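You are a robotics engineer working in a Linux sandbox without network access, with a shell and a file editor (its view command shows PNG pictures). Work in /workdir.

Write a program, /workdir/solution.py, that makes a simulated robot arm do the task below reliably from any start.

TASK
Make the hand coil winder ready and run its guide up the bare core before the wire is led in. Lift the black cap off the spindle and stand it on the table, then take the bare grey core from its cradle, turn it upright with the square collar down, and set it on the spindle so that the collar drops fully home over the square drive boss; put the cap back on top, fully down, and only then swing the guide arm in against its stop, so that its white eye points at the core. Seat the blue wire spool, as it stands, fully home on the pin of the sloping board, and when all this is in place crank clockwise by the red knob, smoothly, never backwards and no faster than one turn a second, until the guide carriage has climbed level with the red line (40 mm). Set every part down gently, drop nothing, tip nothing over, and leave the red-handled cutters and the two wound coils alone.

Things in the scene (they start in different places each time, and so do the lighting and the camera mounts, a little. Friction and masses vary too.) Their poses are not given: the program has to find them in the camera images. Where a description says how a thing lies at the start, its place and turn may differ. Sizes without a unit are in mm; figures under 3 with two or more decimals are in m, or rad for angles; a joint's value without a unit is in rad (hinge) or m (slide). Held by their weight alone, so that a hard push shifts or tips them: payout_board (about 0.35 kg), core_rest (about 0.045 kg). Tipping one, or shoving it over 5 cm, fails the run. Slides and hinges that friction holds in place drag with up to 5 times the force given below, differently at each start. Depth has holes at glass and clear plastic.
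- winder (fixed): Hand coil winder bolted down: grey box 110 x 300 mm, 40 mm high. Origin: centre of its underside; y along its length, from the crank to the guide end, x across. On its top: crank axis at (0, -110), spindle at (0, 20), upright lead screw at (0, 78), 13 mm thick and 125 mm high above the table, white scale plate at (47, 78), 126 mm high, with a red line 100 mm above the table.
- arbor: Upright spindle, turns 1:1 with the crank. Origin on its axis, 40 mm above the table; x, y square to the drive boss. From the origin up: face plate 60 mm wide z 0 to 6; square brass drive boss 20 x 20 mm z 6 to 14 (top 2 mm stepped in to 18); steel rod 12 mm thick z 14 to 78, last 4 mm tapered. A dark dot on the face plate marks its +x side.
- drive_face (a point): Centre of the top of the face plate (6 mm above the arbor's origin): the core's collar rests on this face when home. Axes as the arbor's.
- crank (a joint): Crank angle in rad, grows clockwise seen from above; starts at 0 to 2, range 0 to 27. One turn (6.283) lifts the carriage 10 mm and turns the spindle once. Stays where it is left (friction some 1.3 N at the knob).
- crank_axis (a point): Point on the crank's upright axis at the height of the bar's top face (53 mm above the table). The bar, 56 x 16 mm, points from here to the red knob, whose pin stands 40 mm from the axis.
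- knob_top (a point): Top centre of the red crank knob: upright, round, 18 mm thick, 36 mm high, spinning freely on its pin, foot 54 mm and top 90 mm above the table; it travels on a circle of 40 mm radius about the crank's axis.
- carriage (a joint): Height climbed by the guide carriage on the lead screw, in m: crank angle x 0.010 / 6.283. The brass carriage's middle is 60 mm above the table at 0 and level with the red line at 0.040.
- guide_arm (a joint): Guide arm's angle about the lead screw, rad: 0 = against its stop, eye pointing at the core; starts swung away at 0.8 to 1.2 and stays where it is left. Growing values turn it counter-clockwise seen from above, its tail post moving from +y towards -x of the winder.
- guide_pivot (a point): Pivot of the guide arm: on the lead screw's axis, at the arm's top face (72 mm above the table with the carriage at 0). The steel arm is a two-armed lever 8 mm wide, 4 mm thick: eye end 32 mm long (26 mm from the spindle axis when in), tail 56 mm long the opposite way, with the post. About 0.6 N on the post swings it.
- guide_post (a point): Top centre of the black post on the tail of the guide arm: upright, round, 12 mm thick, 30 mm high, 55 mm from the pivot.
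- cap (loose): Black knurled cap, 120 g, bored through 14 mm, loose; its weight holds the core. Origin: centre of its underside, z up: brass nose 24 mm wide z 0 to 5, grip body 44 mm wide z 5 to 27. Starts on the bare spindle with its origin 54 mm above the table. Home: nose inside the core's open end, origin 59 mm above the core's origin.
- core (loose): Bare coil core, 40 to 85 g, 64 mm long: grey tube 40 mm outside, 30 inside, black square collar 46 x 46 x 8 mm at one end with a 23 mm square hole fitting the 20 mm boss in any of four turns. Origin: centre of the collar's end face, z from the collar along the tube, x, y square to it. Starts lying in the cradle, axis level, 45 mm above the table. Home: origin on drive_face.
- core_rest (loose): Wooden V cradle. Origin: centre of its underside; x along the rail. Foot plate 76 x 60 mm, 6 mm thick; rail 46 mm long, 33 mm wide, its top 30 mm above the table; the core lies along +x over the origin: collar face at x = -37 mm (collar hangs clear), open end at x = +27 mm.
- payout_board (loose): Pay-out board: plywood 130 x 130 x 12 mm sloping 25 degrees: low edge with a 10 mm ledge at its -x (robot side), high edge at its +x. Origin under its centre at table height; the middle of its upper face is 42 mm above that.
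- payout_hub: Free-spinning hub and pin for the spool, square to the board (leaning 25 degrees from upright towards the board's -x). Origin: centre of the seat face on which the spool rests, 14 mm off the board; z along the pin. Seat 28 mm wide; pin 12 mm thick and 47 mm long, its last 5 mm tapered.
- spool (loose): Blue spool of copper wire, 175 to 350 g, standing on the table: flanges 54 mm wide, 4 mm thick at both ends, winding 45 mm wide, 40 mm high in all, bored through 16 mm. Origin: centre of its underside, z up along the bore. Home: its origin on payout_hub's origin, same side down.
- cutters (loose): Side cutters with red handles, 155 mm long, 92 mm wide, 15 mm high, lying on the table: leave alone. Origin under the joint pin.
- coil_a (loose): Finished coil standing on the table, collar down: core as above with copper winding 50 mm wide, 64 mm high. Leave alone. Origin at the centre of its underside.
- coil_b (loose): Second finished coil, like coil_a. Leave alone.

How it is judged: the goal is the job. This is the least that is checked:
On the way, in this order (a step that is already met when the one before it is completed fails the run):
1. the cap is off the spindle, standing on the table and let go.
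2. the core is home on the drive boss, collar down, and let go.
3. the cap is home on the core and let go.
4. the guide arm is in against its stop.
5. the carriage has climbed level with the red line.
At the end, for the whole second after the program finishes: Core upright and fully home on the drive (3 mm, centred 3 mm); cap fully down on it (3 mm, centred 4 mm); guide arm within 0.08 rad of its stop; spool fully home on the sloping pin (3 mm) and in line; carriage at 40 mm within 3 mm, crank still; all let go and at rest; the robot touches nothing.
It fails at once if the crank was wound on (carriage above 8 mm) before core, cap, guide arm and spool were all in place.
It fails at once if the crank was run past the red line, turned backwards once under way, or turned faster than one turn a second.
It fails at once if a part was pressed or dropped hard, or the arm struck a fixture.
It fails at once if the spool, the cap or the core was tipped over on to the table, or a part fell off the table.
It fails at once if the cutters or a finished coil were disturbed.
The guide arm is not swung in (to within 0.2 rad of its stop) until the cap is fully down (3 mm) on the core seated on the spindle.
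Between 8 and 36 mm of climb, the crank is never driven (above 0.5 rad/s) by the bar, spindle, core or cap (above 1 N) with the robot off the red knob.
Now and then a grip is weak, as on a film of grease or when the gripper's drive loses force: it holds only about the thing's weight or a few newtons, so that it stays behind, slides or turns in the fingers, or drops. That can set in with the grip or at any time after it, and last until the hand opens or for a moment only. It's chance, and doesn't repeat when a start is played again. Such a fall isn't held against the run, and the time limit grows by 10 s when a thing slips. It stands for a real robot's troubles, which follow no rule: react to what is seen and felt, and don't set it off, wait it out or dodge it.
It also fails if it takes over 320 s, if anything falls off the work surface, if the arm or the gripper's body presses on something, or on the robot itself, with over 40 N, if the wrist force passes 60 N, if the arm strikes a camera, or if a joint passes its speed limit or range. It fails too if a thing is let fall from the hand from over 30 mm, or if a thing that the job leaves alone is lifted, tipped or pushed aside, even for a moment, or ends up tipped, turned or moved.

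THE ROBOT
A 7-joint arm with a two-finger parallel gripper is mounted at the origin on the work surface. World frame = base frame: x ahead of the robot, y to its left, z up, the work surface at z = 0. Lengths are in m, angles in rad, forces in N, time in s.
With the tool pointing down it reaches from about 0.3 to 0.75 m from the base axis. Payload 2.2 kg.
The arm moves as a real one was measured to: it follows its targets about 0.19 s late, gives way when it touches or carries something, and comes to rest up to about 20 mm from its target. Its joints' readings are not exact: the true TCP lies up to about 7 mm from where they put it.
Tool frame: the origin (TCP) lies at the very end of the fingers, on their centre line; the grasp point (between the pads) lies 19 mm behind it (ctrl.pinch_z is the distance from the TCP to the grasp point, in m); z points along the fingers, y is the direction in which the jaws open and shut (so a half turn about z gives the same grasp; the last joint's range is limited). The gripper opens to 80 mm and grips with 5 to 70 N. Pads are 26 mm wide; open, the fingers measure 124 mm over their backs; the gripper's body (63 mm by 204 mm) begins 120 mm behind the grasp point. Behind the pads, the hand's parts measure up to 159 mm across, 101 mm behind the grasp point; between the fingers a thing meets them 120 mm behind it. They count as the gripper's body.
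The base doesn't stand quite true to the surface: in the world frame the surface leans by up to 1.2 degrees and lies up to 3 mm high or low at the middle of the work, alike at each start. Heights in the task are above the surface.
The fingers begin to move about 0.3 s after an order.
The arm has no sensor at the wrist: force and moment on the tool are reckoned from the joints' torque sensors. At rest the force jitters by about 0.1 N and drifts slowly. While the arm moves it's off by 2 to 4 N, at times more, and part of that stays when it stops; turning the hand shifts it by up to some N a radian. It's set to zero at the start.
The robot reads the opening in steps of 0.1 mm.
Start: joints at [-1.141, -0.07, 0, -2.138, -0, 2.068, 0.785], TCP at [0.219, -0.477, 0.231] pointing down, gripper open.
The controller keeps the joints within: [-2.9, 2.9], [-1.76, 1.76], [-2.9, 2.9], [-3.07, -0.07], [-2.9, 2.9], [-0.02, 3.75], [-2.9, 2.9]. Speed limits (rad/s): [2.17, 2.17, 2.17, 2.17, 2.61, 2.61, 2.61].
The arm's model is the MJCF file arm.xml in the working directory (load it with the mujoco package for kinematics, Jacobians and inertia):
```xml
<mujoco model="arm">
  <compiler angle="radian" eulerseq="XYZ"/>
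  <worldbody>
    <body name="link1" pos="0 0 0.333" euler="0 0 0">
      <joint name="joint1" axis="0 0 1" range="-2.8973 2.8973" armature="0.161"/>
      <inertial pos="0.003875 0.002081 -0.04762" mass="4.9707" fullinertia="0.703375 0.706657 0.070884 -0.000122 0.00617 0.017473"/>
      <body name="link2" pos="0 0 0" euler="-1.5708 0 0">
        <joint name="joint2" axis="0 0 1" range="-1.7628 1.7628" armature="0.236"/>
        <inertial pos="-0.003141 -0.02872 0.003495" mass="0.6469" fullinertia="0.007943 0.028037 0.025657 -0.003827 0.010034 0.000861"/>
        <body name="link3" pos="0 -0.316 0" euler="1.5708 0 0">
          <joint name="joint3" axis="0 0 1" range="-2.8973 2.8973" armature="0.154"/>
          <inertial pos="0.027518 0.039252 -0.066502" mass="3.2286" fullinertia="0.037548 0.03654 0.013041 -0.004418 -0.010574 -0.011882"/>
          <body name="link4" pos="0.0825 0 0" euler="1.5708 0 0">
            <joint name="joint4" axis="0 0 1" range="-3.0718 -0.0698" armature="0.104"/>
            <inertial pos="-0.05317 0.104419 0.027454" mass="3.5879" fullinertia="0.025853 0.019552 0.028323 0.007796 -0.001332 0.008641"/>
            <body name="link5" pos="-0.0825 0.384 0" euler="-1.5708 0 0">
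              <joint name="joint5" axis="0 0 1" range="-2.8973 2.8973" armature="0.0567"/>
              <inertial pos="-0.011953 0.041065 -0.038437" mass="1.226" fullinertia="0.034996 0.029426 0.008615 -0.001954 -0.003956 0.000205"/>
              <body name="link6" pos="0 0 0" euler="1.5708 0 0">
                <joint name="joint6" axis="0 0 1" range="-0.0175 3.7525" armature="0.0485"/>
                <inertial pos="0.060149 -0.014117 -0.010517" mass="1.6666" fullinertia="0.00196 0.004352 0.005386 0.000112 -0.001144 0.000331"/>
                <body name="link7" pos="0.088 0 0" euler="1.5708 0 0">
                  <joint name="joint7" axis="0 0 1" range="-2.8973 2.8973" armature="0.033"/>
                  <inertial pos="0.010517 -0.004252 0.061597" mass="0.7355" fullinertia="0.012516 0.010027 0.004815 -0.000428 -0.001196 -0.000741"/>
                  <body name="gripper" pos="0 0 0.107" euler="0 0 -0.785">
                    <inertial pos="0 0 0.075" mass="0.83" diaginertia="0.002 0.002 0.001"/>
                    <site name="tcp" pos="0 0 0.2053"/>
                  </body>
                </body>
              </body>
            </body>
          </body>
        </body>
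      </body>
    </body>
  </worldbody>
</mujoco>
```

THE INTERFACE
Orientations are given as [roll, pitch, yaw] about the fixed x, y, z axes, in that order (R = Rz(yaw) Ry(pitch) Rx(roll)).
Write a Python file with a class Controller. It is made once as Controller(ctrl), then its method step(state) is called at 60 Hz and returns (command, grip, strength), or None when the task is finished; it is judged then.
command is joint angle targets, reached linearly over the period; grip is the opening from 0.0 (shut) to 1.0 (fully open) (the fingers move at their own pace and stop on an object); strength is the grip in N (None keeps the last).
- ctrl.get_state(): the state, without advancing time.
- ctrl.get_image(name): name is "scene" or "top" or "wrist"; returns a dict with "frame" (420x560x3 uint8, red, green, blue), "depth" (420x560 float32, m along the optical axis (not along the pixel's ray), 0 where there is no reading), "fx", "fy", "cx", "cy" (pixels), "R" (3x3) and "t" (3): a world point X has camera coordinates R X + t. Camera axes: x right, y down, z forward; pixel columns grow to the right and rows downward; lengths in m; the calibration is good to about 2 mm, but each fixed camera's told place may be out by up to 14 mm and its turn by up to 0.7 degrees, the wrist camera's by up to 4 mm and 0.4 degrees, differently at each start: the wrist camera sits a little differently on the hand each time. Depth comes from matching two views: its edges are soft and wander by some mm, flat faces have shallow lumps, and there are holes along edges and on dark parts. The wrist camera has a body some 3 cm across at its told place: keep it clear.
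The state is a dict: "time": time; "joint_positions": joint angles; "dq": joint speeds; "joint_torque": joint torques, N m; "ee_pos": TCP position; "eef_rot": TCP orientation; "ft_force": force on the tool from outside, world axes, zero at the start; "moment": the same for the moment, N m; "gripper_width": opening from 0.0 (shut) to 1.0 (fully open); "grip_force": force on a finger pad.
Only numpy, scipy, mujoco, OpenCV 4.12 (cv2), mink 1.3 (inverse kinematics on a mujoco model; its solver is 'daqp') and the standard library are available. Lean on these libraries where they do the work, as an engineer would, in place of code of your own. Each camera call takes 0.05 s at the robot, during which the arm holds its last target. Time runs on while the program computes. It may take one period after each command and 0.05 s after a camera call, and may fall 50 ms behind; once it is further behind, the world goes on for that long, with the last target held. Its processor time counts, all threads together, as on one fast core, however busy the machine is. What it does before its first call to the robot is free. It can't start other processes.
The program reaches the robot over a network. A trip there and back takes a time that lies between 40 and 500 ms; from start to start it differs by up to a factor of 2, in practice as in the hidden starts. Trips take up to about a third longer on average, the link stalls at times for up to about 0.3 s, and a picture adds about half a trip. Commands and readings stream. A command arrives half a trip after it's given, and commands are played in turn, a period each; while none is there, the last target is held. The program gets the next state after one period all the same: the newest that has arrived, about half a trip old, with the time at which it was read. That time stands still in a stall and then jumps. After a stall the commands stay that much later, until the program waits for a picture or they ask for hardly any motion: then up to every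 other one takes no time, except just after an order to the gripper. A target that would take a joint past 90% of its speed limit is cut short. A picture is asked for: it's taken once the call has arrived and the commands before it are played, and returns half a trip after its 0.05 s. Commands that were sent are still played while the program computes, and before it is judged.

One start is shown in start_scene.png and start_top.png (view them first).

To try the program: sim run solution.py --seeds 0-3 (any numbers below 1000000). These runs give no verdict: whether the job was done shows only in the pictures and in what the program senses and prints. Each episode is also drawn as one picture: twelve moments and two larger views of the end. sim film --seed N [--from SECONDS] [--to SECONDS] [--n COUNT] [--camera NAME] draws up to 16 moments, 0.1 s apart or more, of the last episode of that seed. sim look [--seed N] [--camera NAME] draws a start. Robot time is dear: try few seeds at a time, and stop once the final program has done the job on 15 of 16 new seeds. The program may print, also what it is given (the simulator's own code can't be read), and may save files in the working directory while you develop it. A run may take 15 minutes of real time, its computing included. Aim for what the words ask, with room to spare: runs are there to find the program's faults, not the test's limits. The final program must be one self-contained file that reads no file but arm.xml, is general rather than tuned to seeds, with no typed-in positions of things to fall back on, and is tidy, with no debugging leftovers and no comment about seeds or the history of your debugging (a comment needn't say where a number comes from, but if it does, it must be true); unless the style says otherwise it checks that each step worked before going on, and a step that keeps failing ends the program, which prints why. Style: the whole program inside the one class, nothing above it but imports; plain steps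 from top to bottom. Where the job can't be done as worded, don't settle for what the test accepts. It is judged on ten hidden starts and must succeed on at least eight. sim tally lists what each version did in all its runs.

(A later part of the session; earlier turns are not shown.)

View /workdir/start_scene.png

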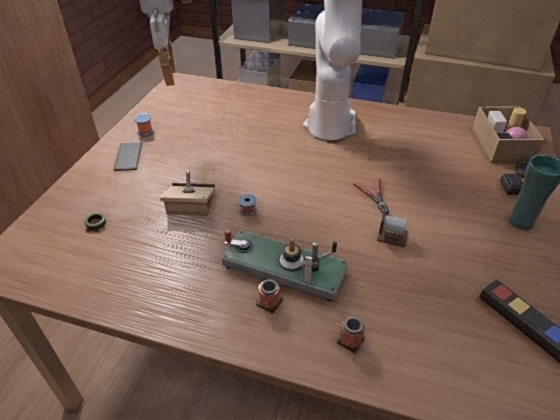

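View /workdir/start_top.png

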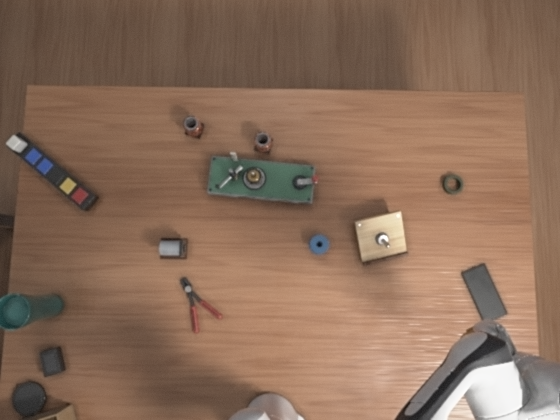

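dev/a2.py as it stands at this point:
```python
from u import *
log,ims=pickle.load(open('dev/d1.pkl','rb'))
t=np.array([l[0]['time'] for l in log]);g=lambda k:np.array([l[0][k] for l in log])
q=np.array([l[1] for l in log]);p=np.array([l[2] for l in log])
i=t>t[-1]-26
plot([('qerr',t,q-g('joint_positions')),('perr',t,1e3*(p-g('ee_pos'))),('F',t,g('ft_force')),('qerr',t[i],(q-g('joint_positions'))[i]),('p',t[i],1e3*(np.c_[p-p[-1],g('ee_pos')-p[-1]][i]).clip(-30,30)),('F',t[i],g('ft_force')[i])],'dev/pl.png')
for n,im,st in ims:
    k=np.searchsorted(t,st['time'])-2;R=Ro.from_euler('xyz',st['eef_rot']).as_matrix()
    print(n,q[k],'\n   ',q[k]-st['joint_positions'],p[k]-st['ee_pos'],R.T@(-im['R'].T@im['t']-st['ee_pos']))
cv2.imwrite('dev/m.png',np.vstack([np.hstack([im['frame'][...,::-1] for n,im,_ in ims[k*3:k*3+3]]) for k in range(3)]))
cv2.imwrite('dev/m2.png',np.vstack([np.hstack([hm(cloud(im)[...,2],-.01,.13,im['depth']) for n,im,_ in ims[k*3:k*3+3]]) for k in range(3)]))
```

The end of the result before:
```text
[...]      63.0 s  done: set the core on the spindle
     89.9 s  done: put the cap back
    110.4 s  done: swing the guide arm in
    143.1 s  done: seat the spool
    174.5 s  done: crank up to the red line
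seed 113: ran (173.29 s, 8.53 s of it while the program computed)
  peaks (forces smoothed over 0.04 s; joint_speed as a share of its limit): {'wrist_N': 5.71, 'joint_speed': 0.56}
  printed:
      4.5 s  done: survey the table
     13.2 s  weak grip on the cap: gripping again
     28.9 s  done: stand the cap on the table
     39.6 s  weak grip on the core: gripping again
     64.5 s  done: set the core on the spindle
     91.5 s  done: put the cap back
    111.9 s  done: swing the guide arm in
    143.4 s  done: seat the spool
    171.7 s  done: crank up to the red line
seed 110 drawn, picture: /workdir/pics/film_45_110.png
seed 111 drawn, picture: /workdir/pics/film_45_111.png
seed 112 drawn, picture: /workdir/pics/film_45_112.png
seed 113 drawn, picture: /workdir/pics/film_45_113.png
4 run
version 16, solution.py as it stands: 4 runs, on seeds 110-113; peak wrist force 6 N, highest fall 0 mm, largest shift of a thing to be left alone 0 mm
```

```bash
cd /workdir && sim run solution.py --seeds 114-117 | tee dev/final_b.txt; sim tally | tail -1
```

```text
seed 114: ran (178.07 s, 9.24 s of it while the program computed)
  peaks (forces smoothed over 0.04 s; joint_speed as a share of its limit): {'wrist_N': 6.18, 'joint_speed': 0.6}
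  printed:
      4.6 s  done: survey the table
     27.3 s  done: stand the cap on the table
     60.7 s  done: set the core on the spindle
     89.0 s  done: put the cap back
    110.5 s  done: swing the guide arm in
    144.4 s  done: seat the spool
    176.4 s  done: crank up to the red line
seed 115: ran (172.69 s, 9.65 s of it while the program computed)
  peaks (forces smoothed over 0.04 s; joint_speed as a share of its limit): {'wrist_N': 5.7, 'joint_speed': 0.57}
  printed:
      4.5 s  done: survey the table
     27.0 s  done: stand the cap on the table
     60.7 s  done: set the core on the spindle
     88.1 s  done: put the cap back
    107.7 s  done: swing the guide arm in
    140.7 s  done: seat the spool
    171.1 s  done: crank up to the red line
seed 116: ran (173.97 s, 9.72 s of it while the program computed)
  peaks (forces smoothed over 0.04 s; joint_speed as a share of its limit): {'wrist_N': 7.03, 'joint_speed': 0.64}
  printed:
      4.8 s  done: survey the table
     28.1 s  done: stand the cap on the table
     63.0 s  done: set the core on the spindle
     90.3 s  done: put the cap back
    111.6 s  done: swing the guide arm in
    143.7 s  done: seat the spool
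    172.3 s  done: crank up to the red line
seed 117: ran (172.57 s, 9.25 s of it while the program computed)
  peaks (forces smoothed over 0.04 s; joint_speed as a share of its limit): {'wrist_N': 5.92, 'joint_speed': 0.56}
  printed:
      4.6 s  done: survey the table
     27.2 s  done: stand the cap on the table
     61.1 s  done: set the core on the spindle
     88.9 s  done: put the cap back
    108.9 s  done: swing the guide arm in
    142.2 s  done: seat the spool
    170.9 s  done: crank up to the red line
seed 114 drawn, picture: /workdir/pics/film_49_114.png
seed 115 drawn, picture: /workdir/pics/film_49_115.png
seed 116 drawn, picture: /workdir/pics/film_49_116.png
seed 117 drawn, picture: /workdir/pics/film_49_117.png
4 run
version 16, solution.py as it stands: 8 runs, on seeds 110-117; peak wrist force 7 N, highest fall 0 mm, largest shift of a thing to be left alone 0 mm
```

```bash
cd /workdir && cat > dev/ends.py <<'E'
import cv2,glob,sys,numpy as np
o=[]
for s in sys.argv[1:]:
    a=cv2.imread(sorted(glob.glob(f'pics/film_*_{s}.png'))[-1])
    e=np.hstack([np.vstack([a[:225,:300],a[450:675,900:]]),a[675:,:600],a[675:,600:]]);cv2.putText(e,s,(310,60),0,1,(0,255,255),2);o.append(e)
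cv2.imwrite('dev/m.png',np.vstack(o[:4]));cv2.imwrite('dev/m2.png',np.vstack(o[4:] or o))
E
python dev/ends.py 110 111 112 113 114 115 116 117
```

View /workdir/dev/m.png

View /workdir/dev/m2.png

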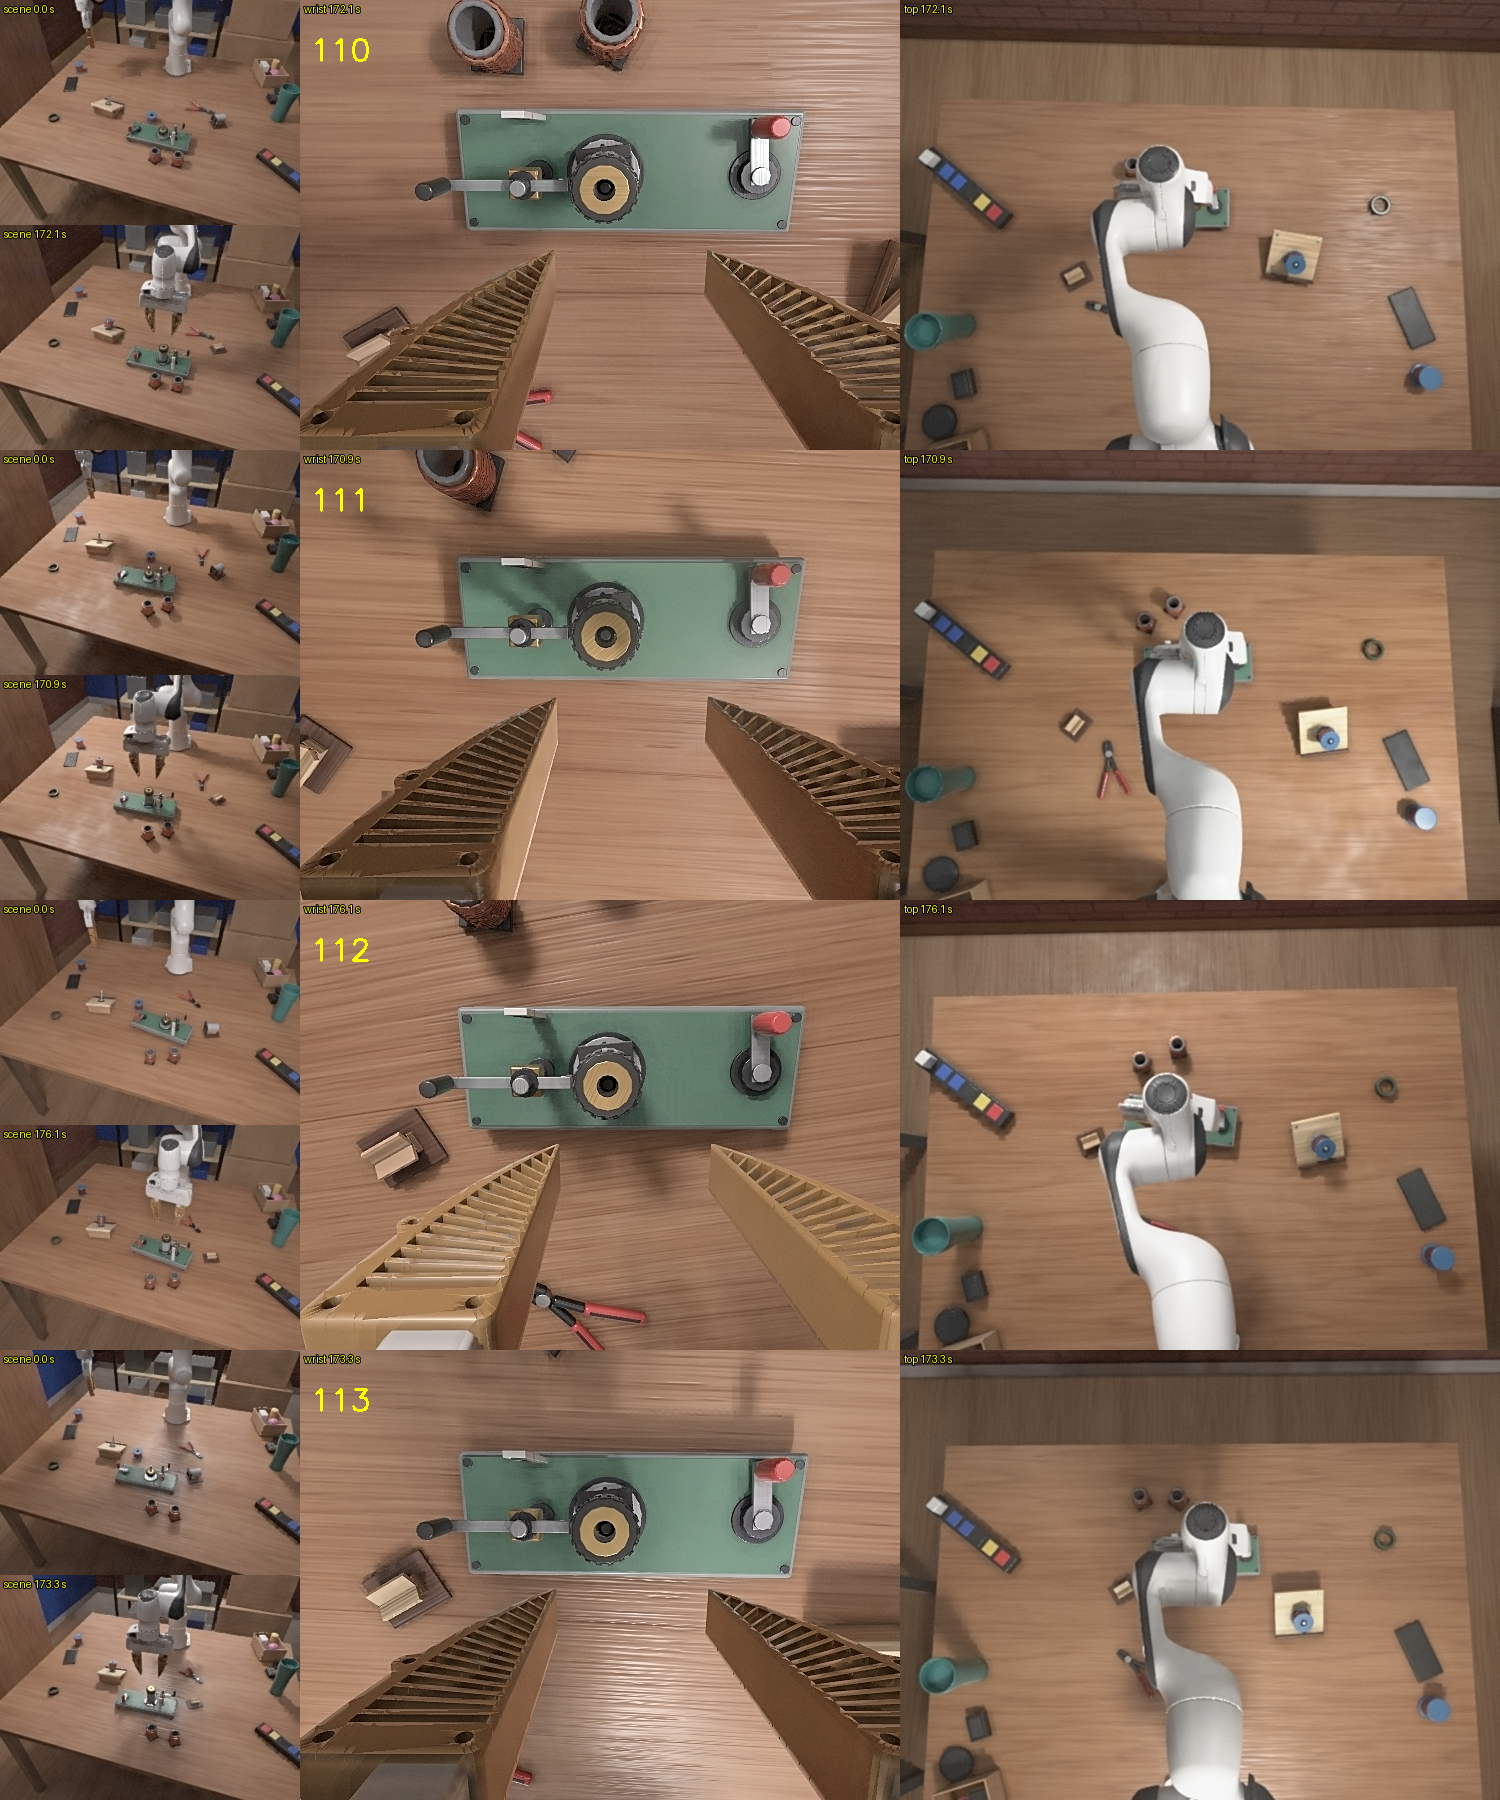

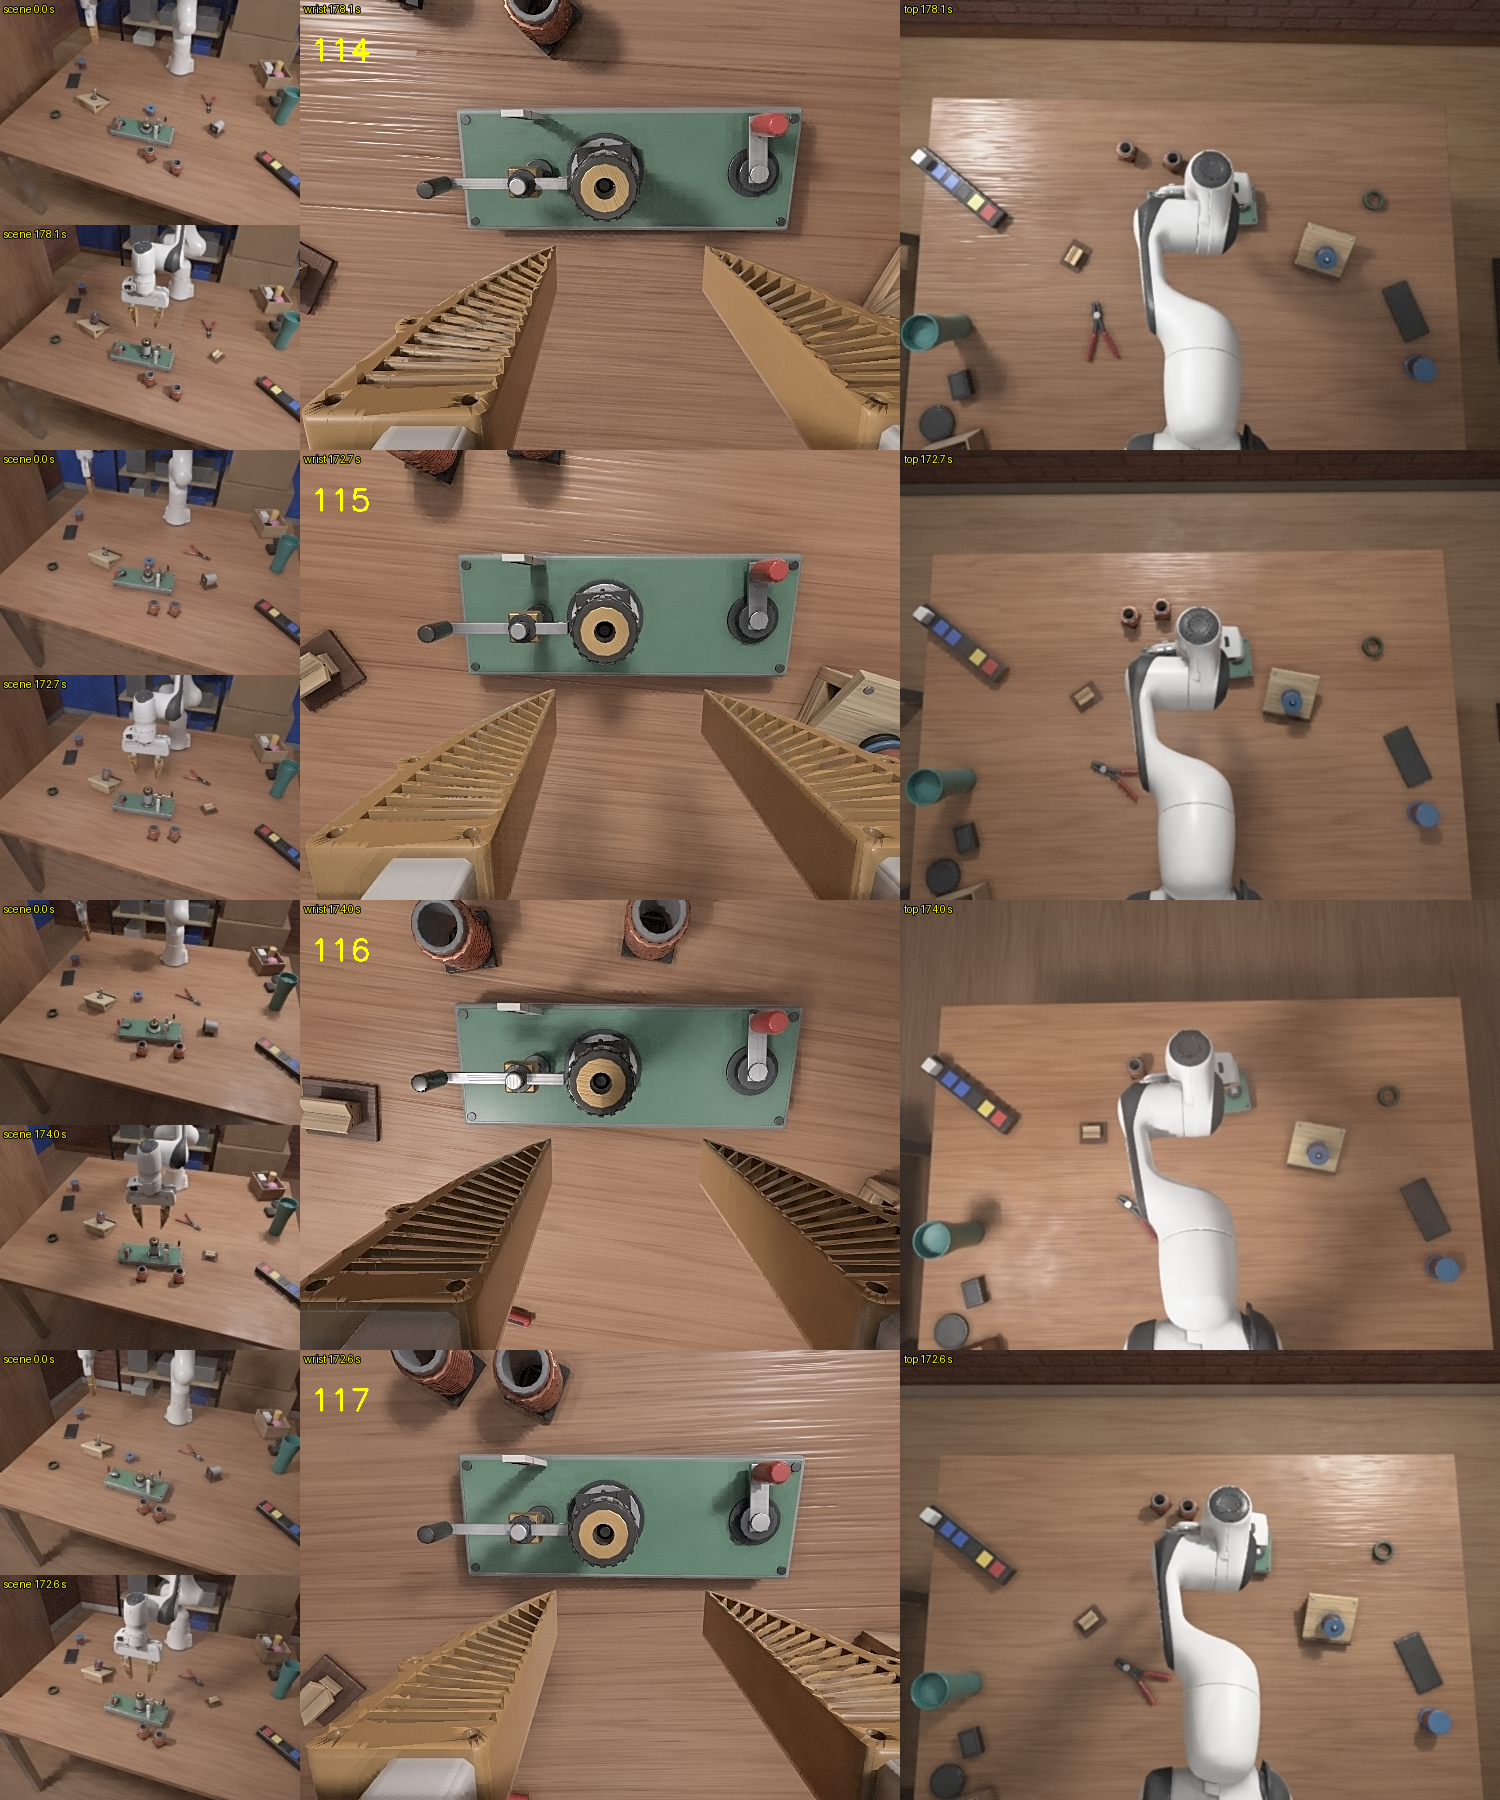

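```bash
cd /workdir && sim run solution.py --seeds 118-121 | tee dev/final_c.txt; sim tally | tail -1
```

```text
seed 118: ran (164.61 s, 8.42 s of it while the program computed)
  peaks (forces smoothed over 0.04 s; joint_speed as a share of its limit): {'wrist_N': 6.2, 'joint_speed': 0.56}
  printed:
      4.1 s  done: survey the table
     25.8 s  done: stand the cap on the table
     59.2 s  done: set the core on the spindle
     85.6 s  done: put the cap back
    104.9 s  done: swing the guide arm in
    135.2 s  done: seat the spool
    163.0 s  done: crank up to the red line
seed 119: ran (174.46 s, 8.79 s of it while the program computed)
  peaks (forces smoothed over 0.04 s; joint_speed as a share of its limit): {'wrist_N': 5.74, 'joint_speed': 0.68}
  printed:
      4.7 s  done: survey the table
     27.7 s  done: stand the cap on the table
     62.0 s  done: set the core on the spindle
     72.6 s  weak grip on the cap: gripping again
     92.8 s  done: put the cap back
    112.7 s  done: swing the guide arm in
    144.1 s  done: seat the spool
    172.8 s  done: crank up to the red line
seed 120: ran (175.67 s, 9.76 s of it while the program computed)
  peaks (forces smoothed over 0.04 s; joint_speed as a share of its limit): {'wrist_N': 5.93, 'joint_speed': 0.66}
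  printed:
      4.8 s  done: survey the table
     28.1 s  done: stand the cap on the table
     63.6 s  done: set the core on the spindle
     91.5 s  done: put the cap back
    111.3 s  done: swing the guide arm in
    144.6 s  done: seat the spool
    174.0 s  done: crank up to the red line
seed 121: ran (167.56 s, 8.4 s of it while the program computed)
  peaks (forces smoothed over 0.04 s; joint_speed as a share of its limit): {'wrist_N': 5.59, 'joint_speed': 0.58}
  printed:
      4.2 s  done: survey the table
     26.8 s  done: stand the cap on the table
     59.5 s  done: set the core on the spindle
     85.8 s  done: put the cap back
    106.0 s  done: swing the guide arm in
    137.8 s  done: seat the spool
    166.0 s  done: crank up to the red line
seed 118 drawn, picture: /workdir/pics/film_53_118.png
seed 119 drawn, picture: /workdir/pics/film_53_119.png
seed 120 drawn, picture: /workdir/pics/film_53_120.png
seed 121 drawn, picture: /workdir/pics/film_53_121.png
4 run
version 16, solution.py as it stands: 12 runs, on seeds 110-121; peak wrist force 7 N, highest fall 0 mm, largest shift of a thing to be left alone 0 mm
```

```bash
cd /workdir && sim run solution.py --seeds 122-125 | tee dev/final_d.txt; sim tally | tail -1; python dev/ends.py 118 119 120 121 122 123 124 125
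```

View /workdir/dev/m.png

View /workdir/dev/m2.png

```text
seed 122: ran (9.83 s, 1.06 s of it while the program computed)
  peaks (forces smoothed over 0.04 s; joint_speed as a share of its limit): {'wrist_N': 0.91, 'joint_speed': 0.4}
  printed:
      4.1 s  setback: the winder was not recognised
      4.6 s  setback: the top camera does not see the winder
      5.4 s  setback: the top camera does not see the winder
      6.2 s  setback: the top camera does not see the winder
      7.0 s  setback: the top camera does not see the winder
      7.8 s  setback: the top camera does not see the winder
    Stopped at 8 s: could not survey the table in 6 tries
seed 123: ran (170.67 s, 9.09 s of it while the program computed)
  peaks (forces smoothed over 0.04 s; joint_speed as a share of its limit): {'wrist_N': 6.28, 'joint_speed': 0.58}
  printed:
      4.2 s  done: survey the table
     27.0 s  done: stand the cap on the table
     60.7 s  done: set the core on the spindle
     87.8 s  done: put the cap back
    108.6 s  done: swing the guide arm in
    140.8 s  done: seat the spool
    169.1 s  done: crank up to the red line
seed 124: ran (168.94 s, 8.83 s of it while the program computed)
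  peaks (forces smoothed over 0.04 s; joint_speed as a share of its limit): {'wrist_N': 5.58, 'joint_speed': 0.56}
  printed:
      4.2 s  done: survey the table
     27.3 s  done: stand the cap on the table
     37.8 s  weak grip on the core: gripping again
     61.3 s  done: set the core on the spindle
     88.1 s  done: put the cap back
    106.8 s  done: swing the guide arm in
    118.1 s  weak grip on the spool: gripping again
    139.6 s  done: seat the spool
    167.3 s  done: crank up to the red line
seed 125: ran (173.32 s, 9.58 s of it while the program computed)
  peaks (forces smoothed over 0.04 s; joint_speed as a share of its limit): {'wrist_N': 5.78, 'joint_speed': 0.62}
  printed:
      4.1 s  done: survey the table
     26.3 s  done: stand the cap on the table
     64.2 s  done: set the core on the spindle
     91.2 s  done: put the cap back
    112.2 s  done: swing the guide arm in
    143.6 s  done: seat the spool
    171.7 s  done: crank up to the red line
seed 122 drawn, picture: /workdir/pics/film_57_122.png
seed 123 drawn, picture: /workdir/pics/film_57_123.png
seed 124 drawn, picture: /workdir/pics/film_57_124.png
seed 125 drawn, picture: /workdir/pics/film_57_125.png
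4 run
version 16, solution.py as it stands: 16 runs, on seeds 110-125; peak wrist force 7 N, highest fall 0 mm, largest shift of a thing to be left alone 0 mm
```

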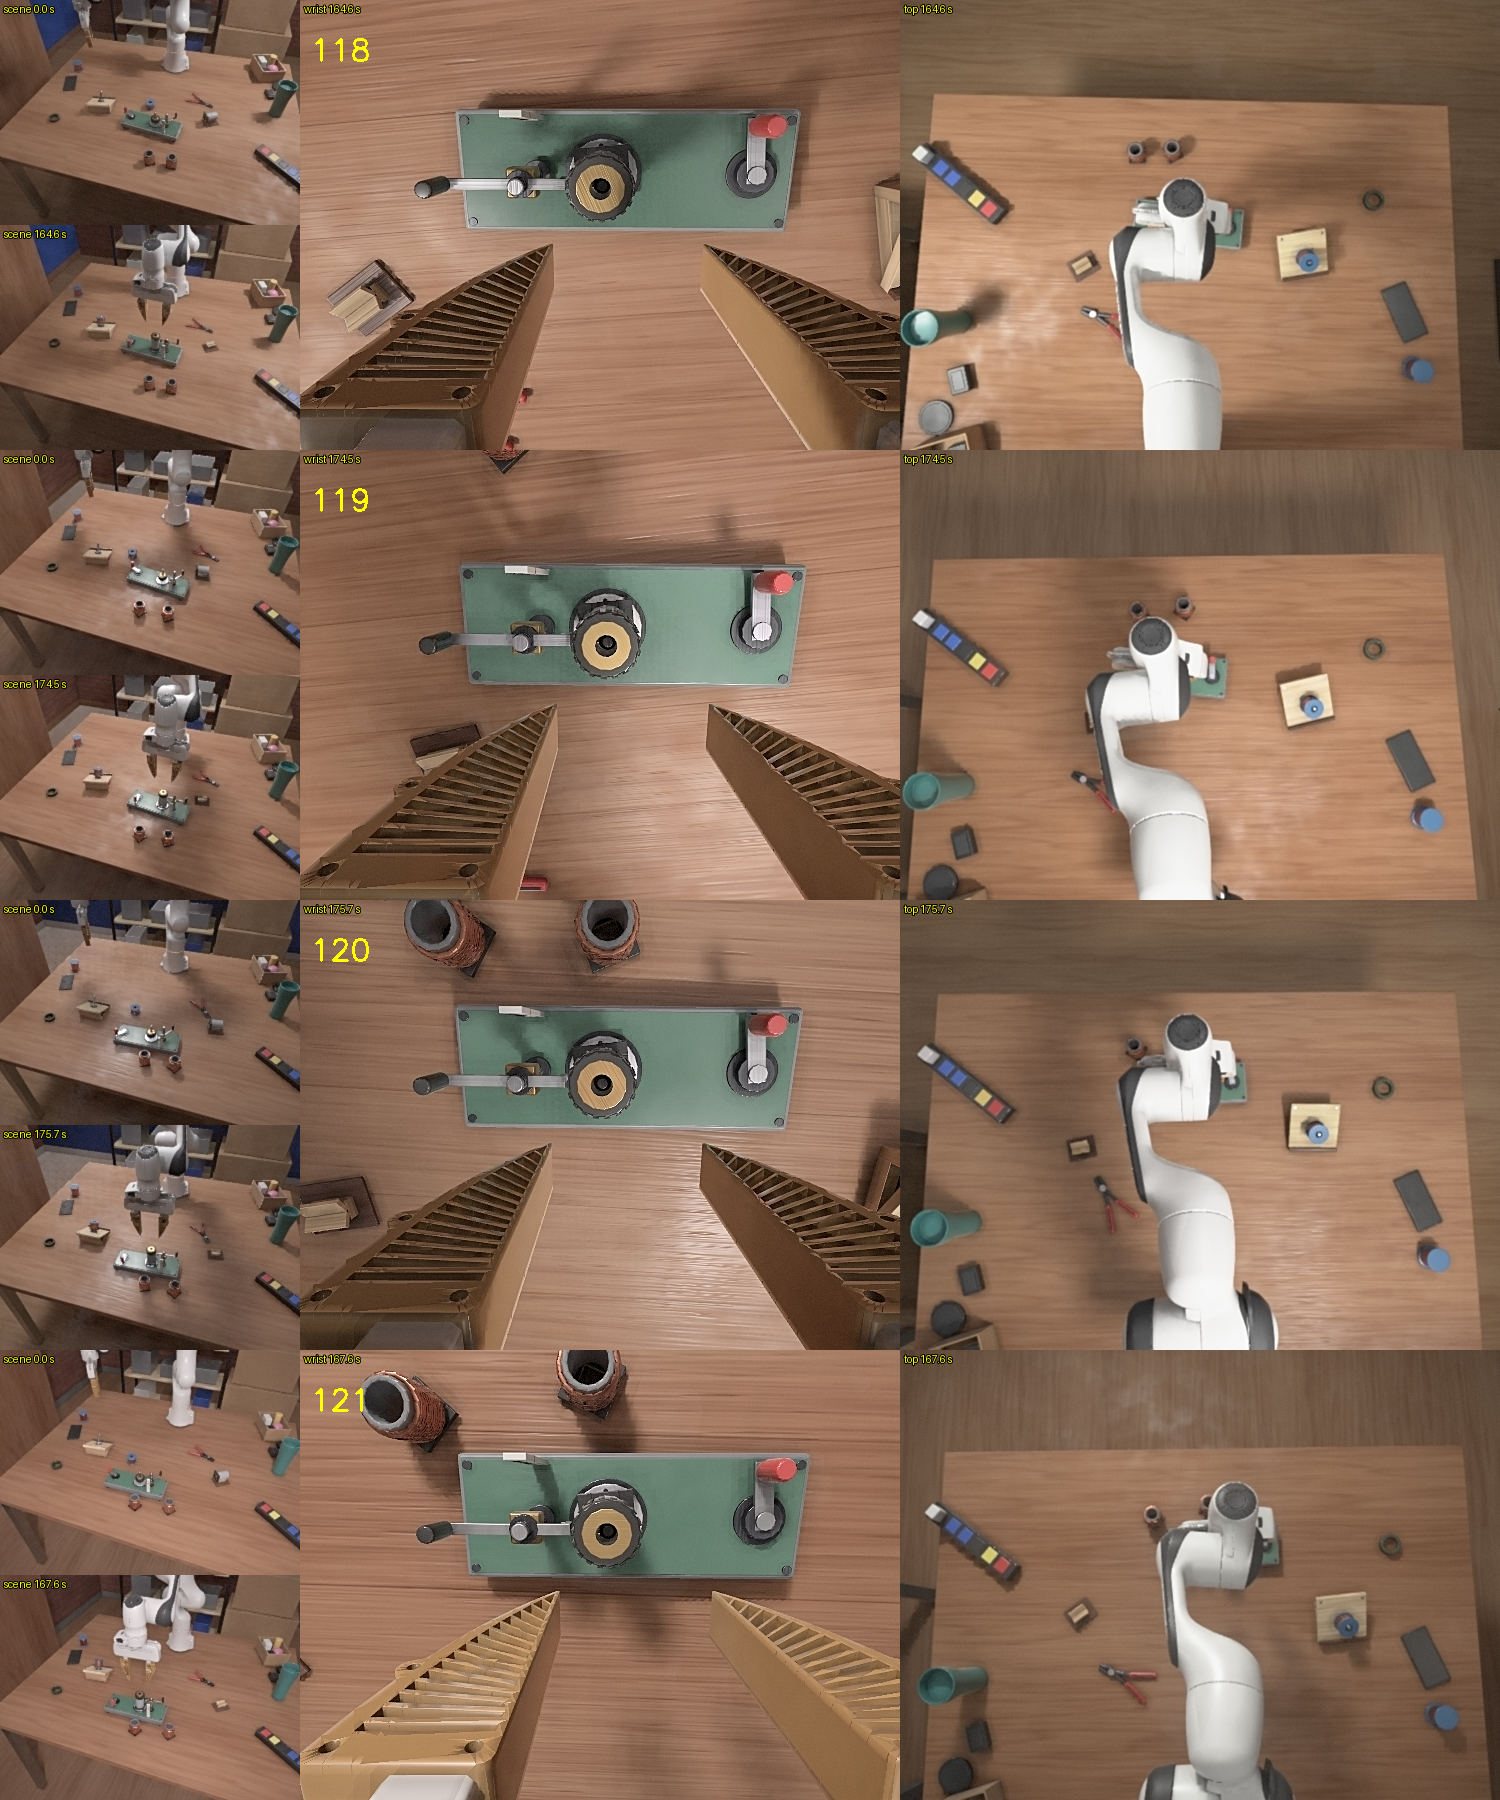

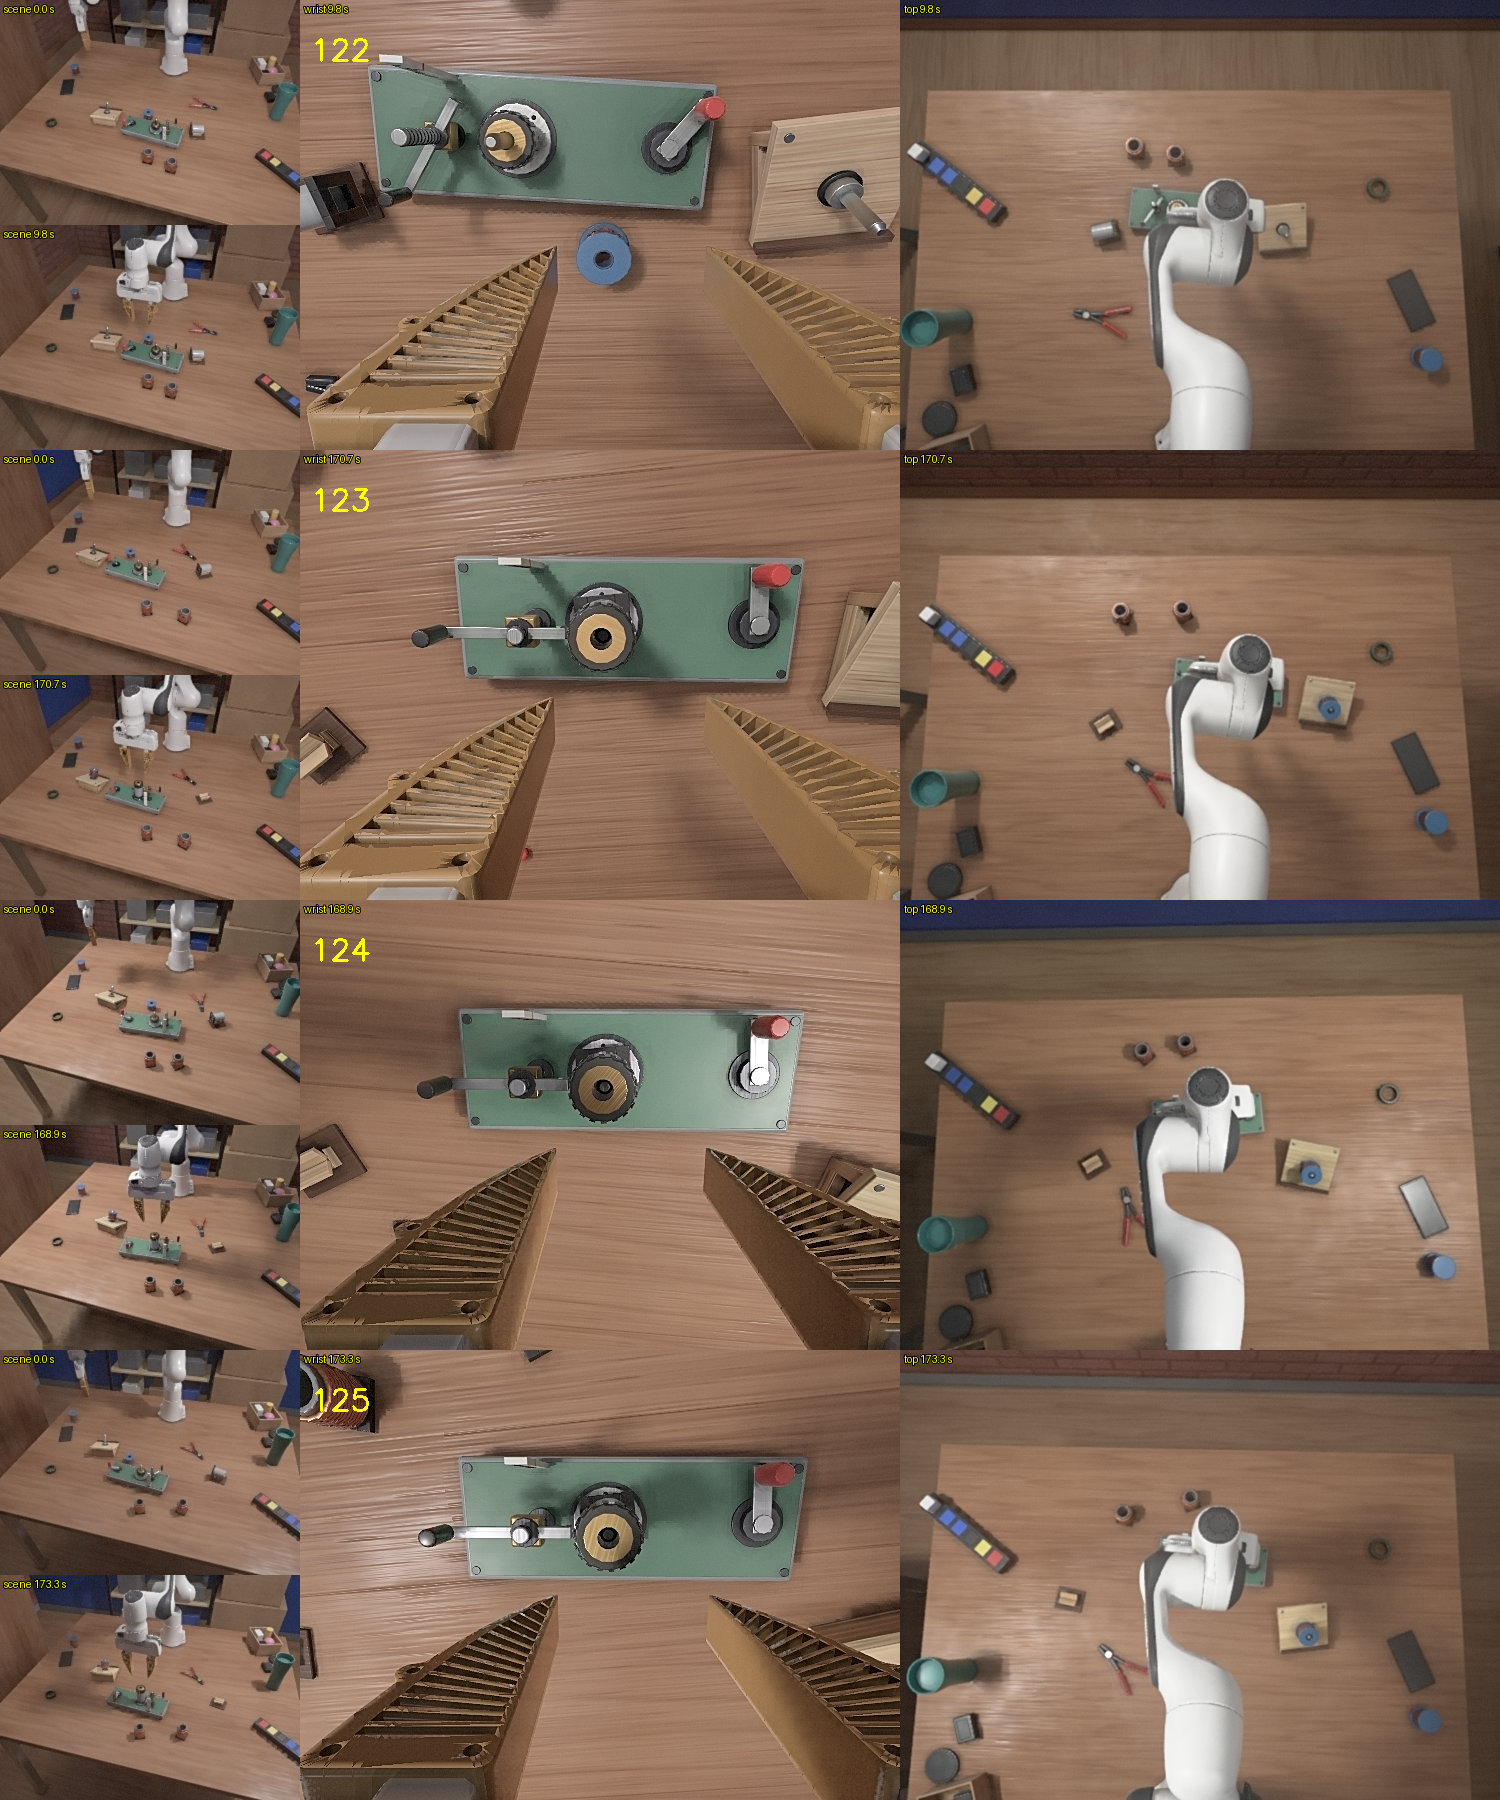

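```bash
cd /workdir && sim look --seed 122 --camera top; md5sum solution.py; sim tally | tail -7; grep -h "weak grip\|setback" dev/final_?.txt | sed 's/^ *[0-9.]* s *//' | sort | uniq -c; grep -h "ran (" dev/final_?.txt | awk '{print $4}' | sort | xargs
```

```text
picture: /workdir/pics/look_10.png
4cac9e8696eb645fcf08bcbe2a438057  solution.py
version 10, dev/logged.py: 2 runs, on seeds 3,6; peak wrist force 7 N, highest fall 76 mm, largest shift of a thing to be left alone 0 mm
version 11, solution.py: 8 runs, on seeds 100-107; peak wrist force 9 N, highest fall 0 mm, largest shift of a thing to be left alone 0 mm
version 12, dev/logged.py: 1 runs, on seeds 105; peak wrist force 7 N, highest fall 0 mm, largest shift of a thing to be left alone 0 mm
version 13, dev/logged.py: 2 runs, on seeds 105,108; peak wrist force 9 N, highest fall 0 mm, largest shift of a thing to be left alone 0 mm
version 14, dev/logged.py: 2 runs, on seeds 105,108; peak wrist force 6 N, highest fall 0 mm, largest shift of a thing to be left alone 0 mm
version 15, dev/logged2.py: 1 runs, on seeds 6; peak wrist force 6 N, highest fall 74 mm, largest shift of a thing to be left alone 0 mm
version 16, solution.py as it stands: 16 runs, on seeds 110-125; peak wrist force 7 N, highest fall 0 mm, largest shift of a thing to be left alone 0 mm
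      5 setback: the top camera does not see the winder
      1 setback: the winder was not recognised
      3 weak grip on the cap: gripping again
      3 weak grip on the core: gripping again
      1 weak grip on the spool: gripping again
(164.61 (167.56 (168.94 (170.67 (170.88 (172.12 (172.57 (172.69 (173.29 (173.32 (173.97 (174.46 (175.67 (176.12 (178.07 (9.83
```

View /workdir/pics/look_10.png

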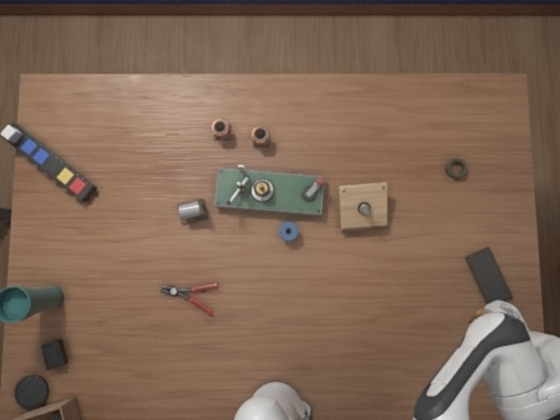

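```bash
cd /workdir && python -c "
import cv2,numpy as np
a=cv2.imread('pics/look_10.png');h=cv2.cvtColor(cv2.blur(a,(2,2)),cv2.COLOR_BGR2HSV)[170:215]
g=(abs(h[...,0]-75.)<22)&(h[...,1]>40)
print([(x,int(g[:,x:x+10].sum())) for x in range(215,325,10)])"
```

```text
[(215, 0), (225, 0), (235, 0), (245, 0), (255, 0), (265, 0), (275, 184), (285, 288), (295, 224), (305, 62), (315, 19)]
```

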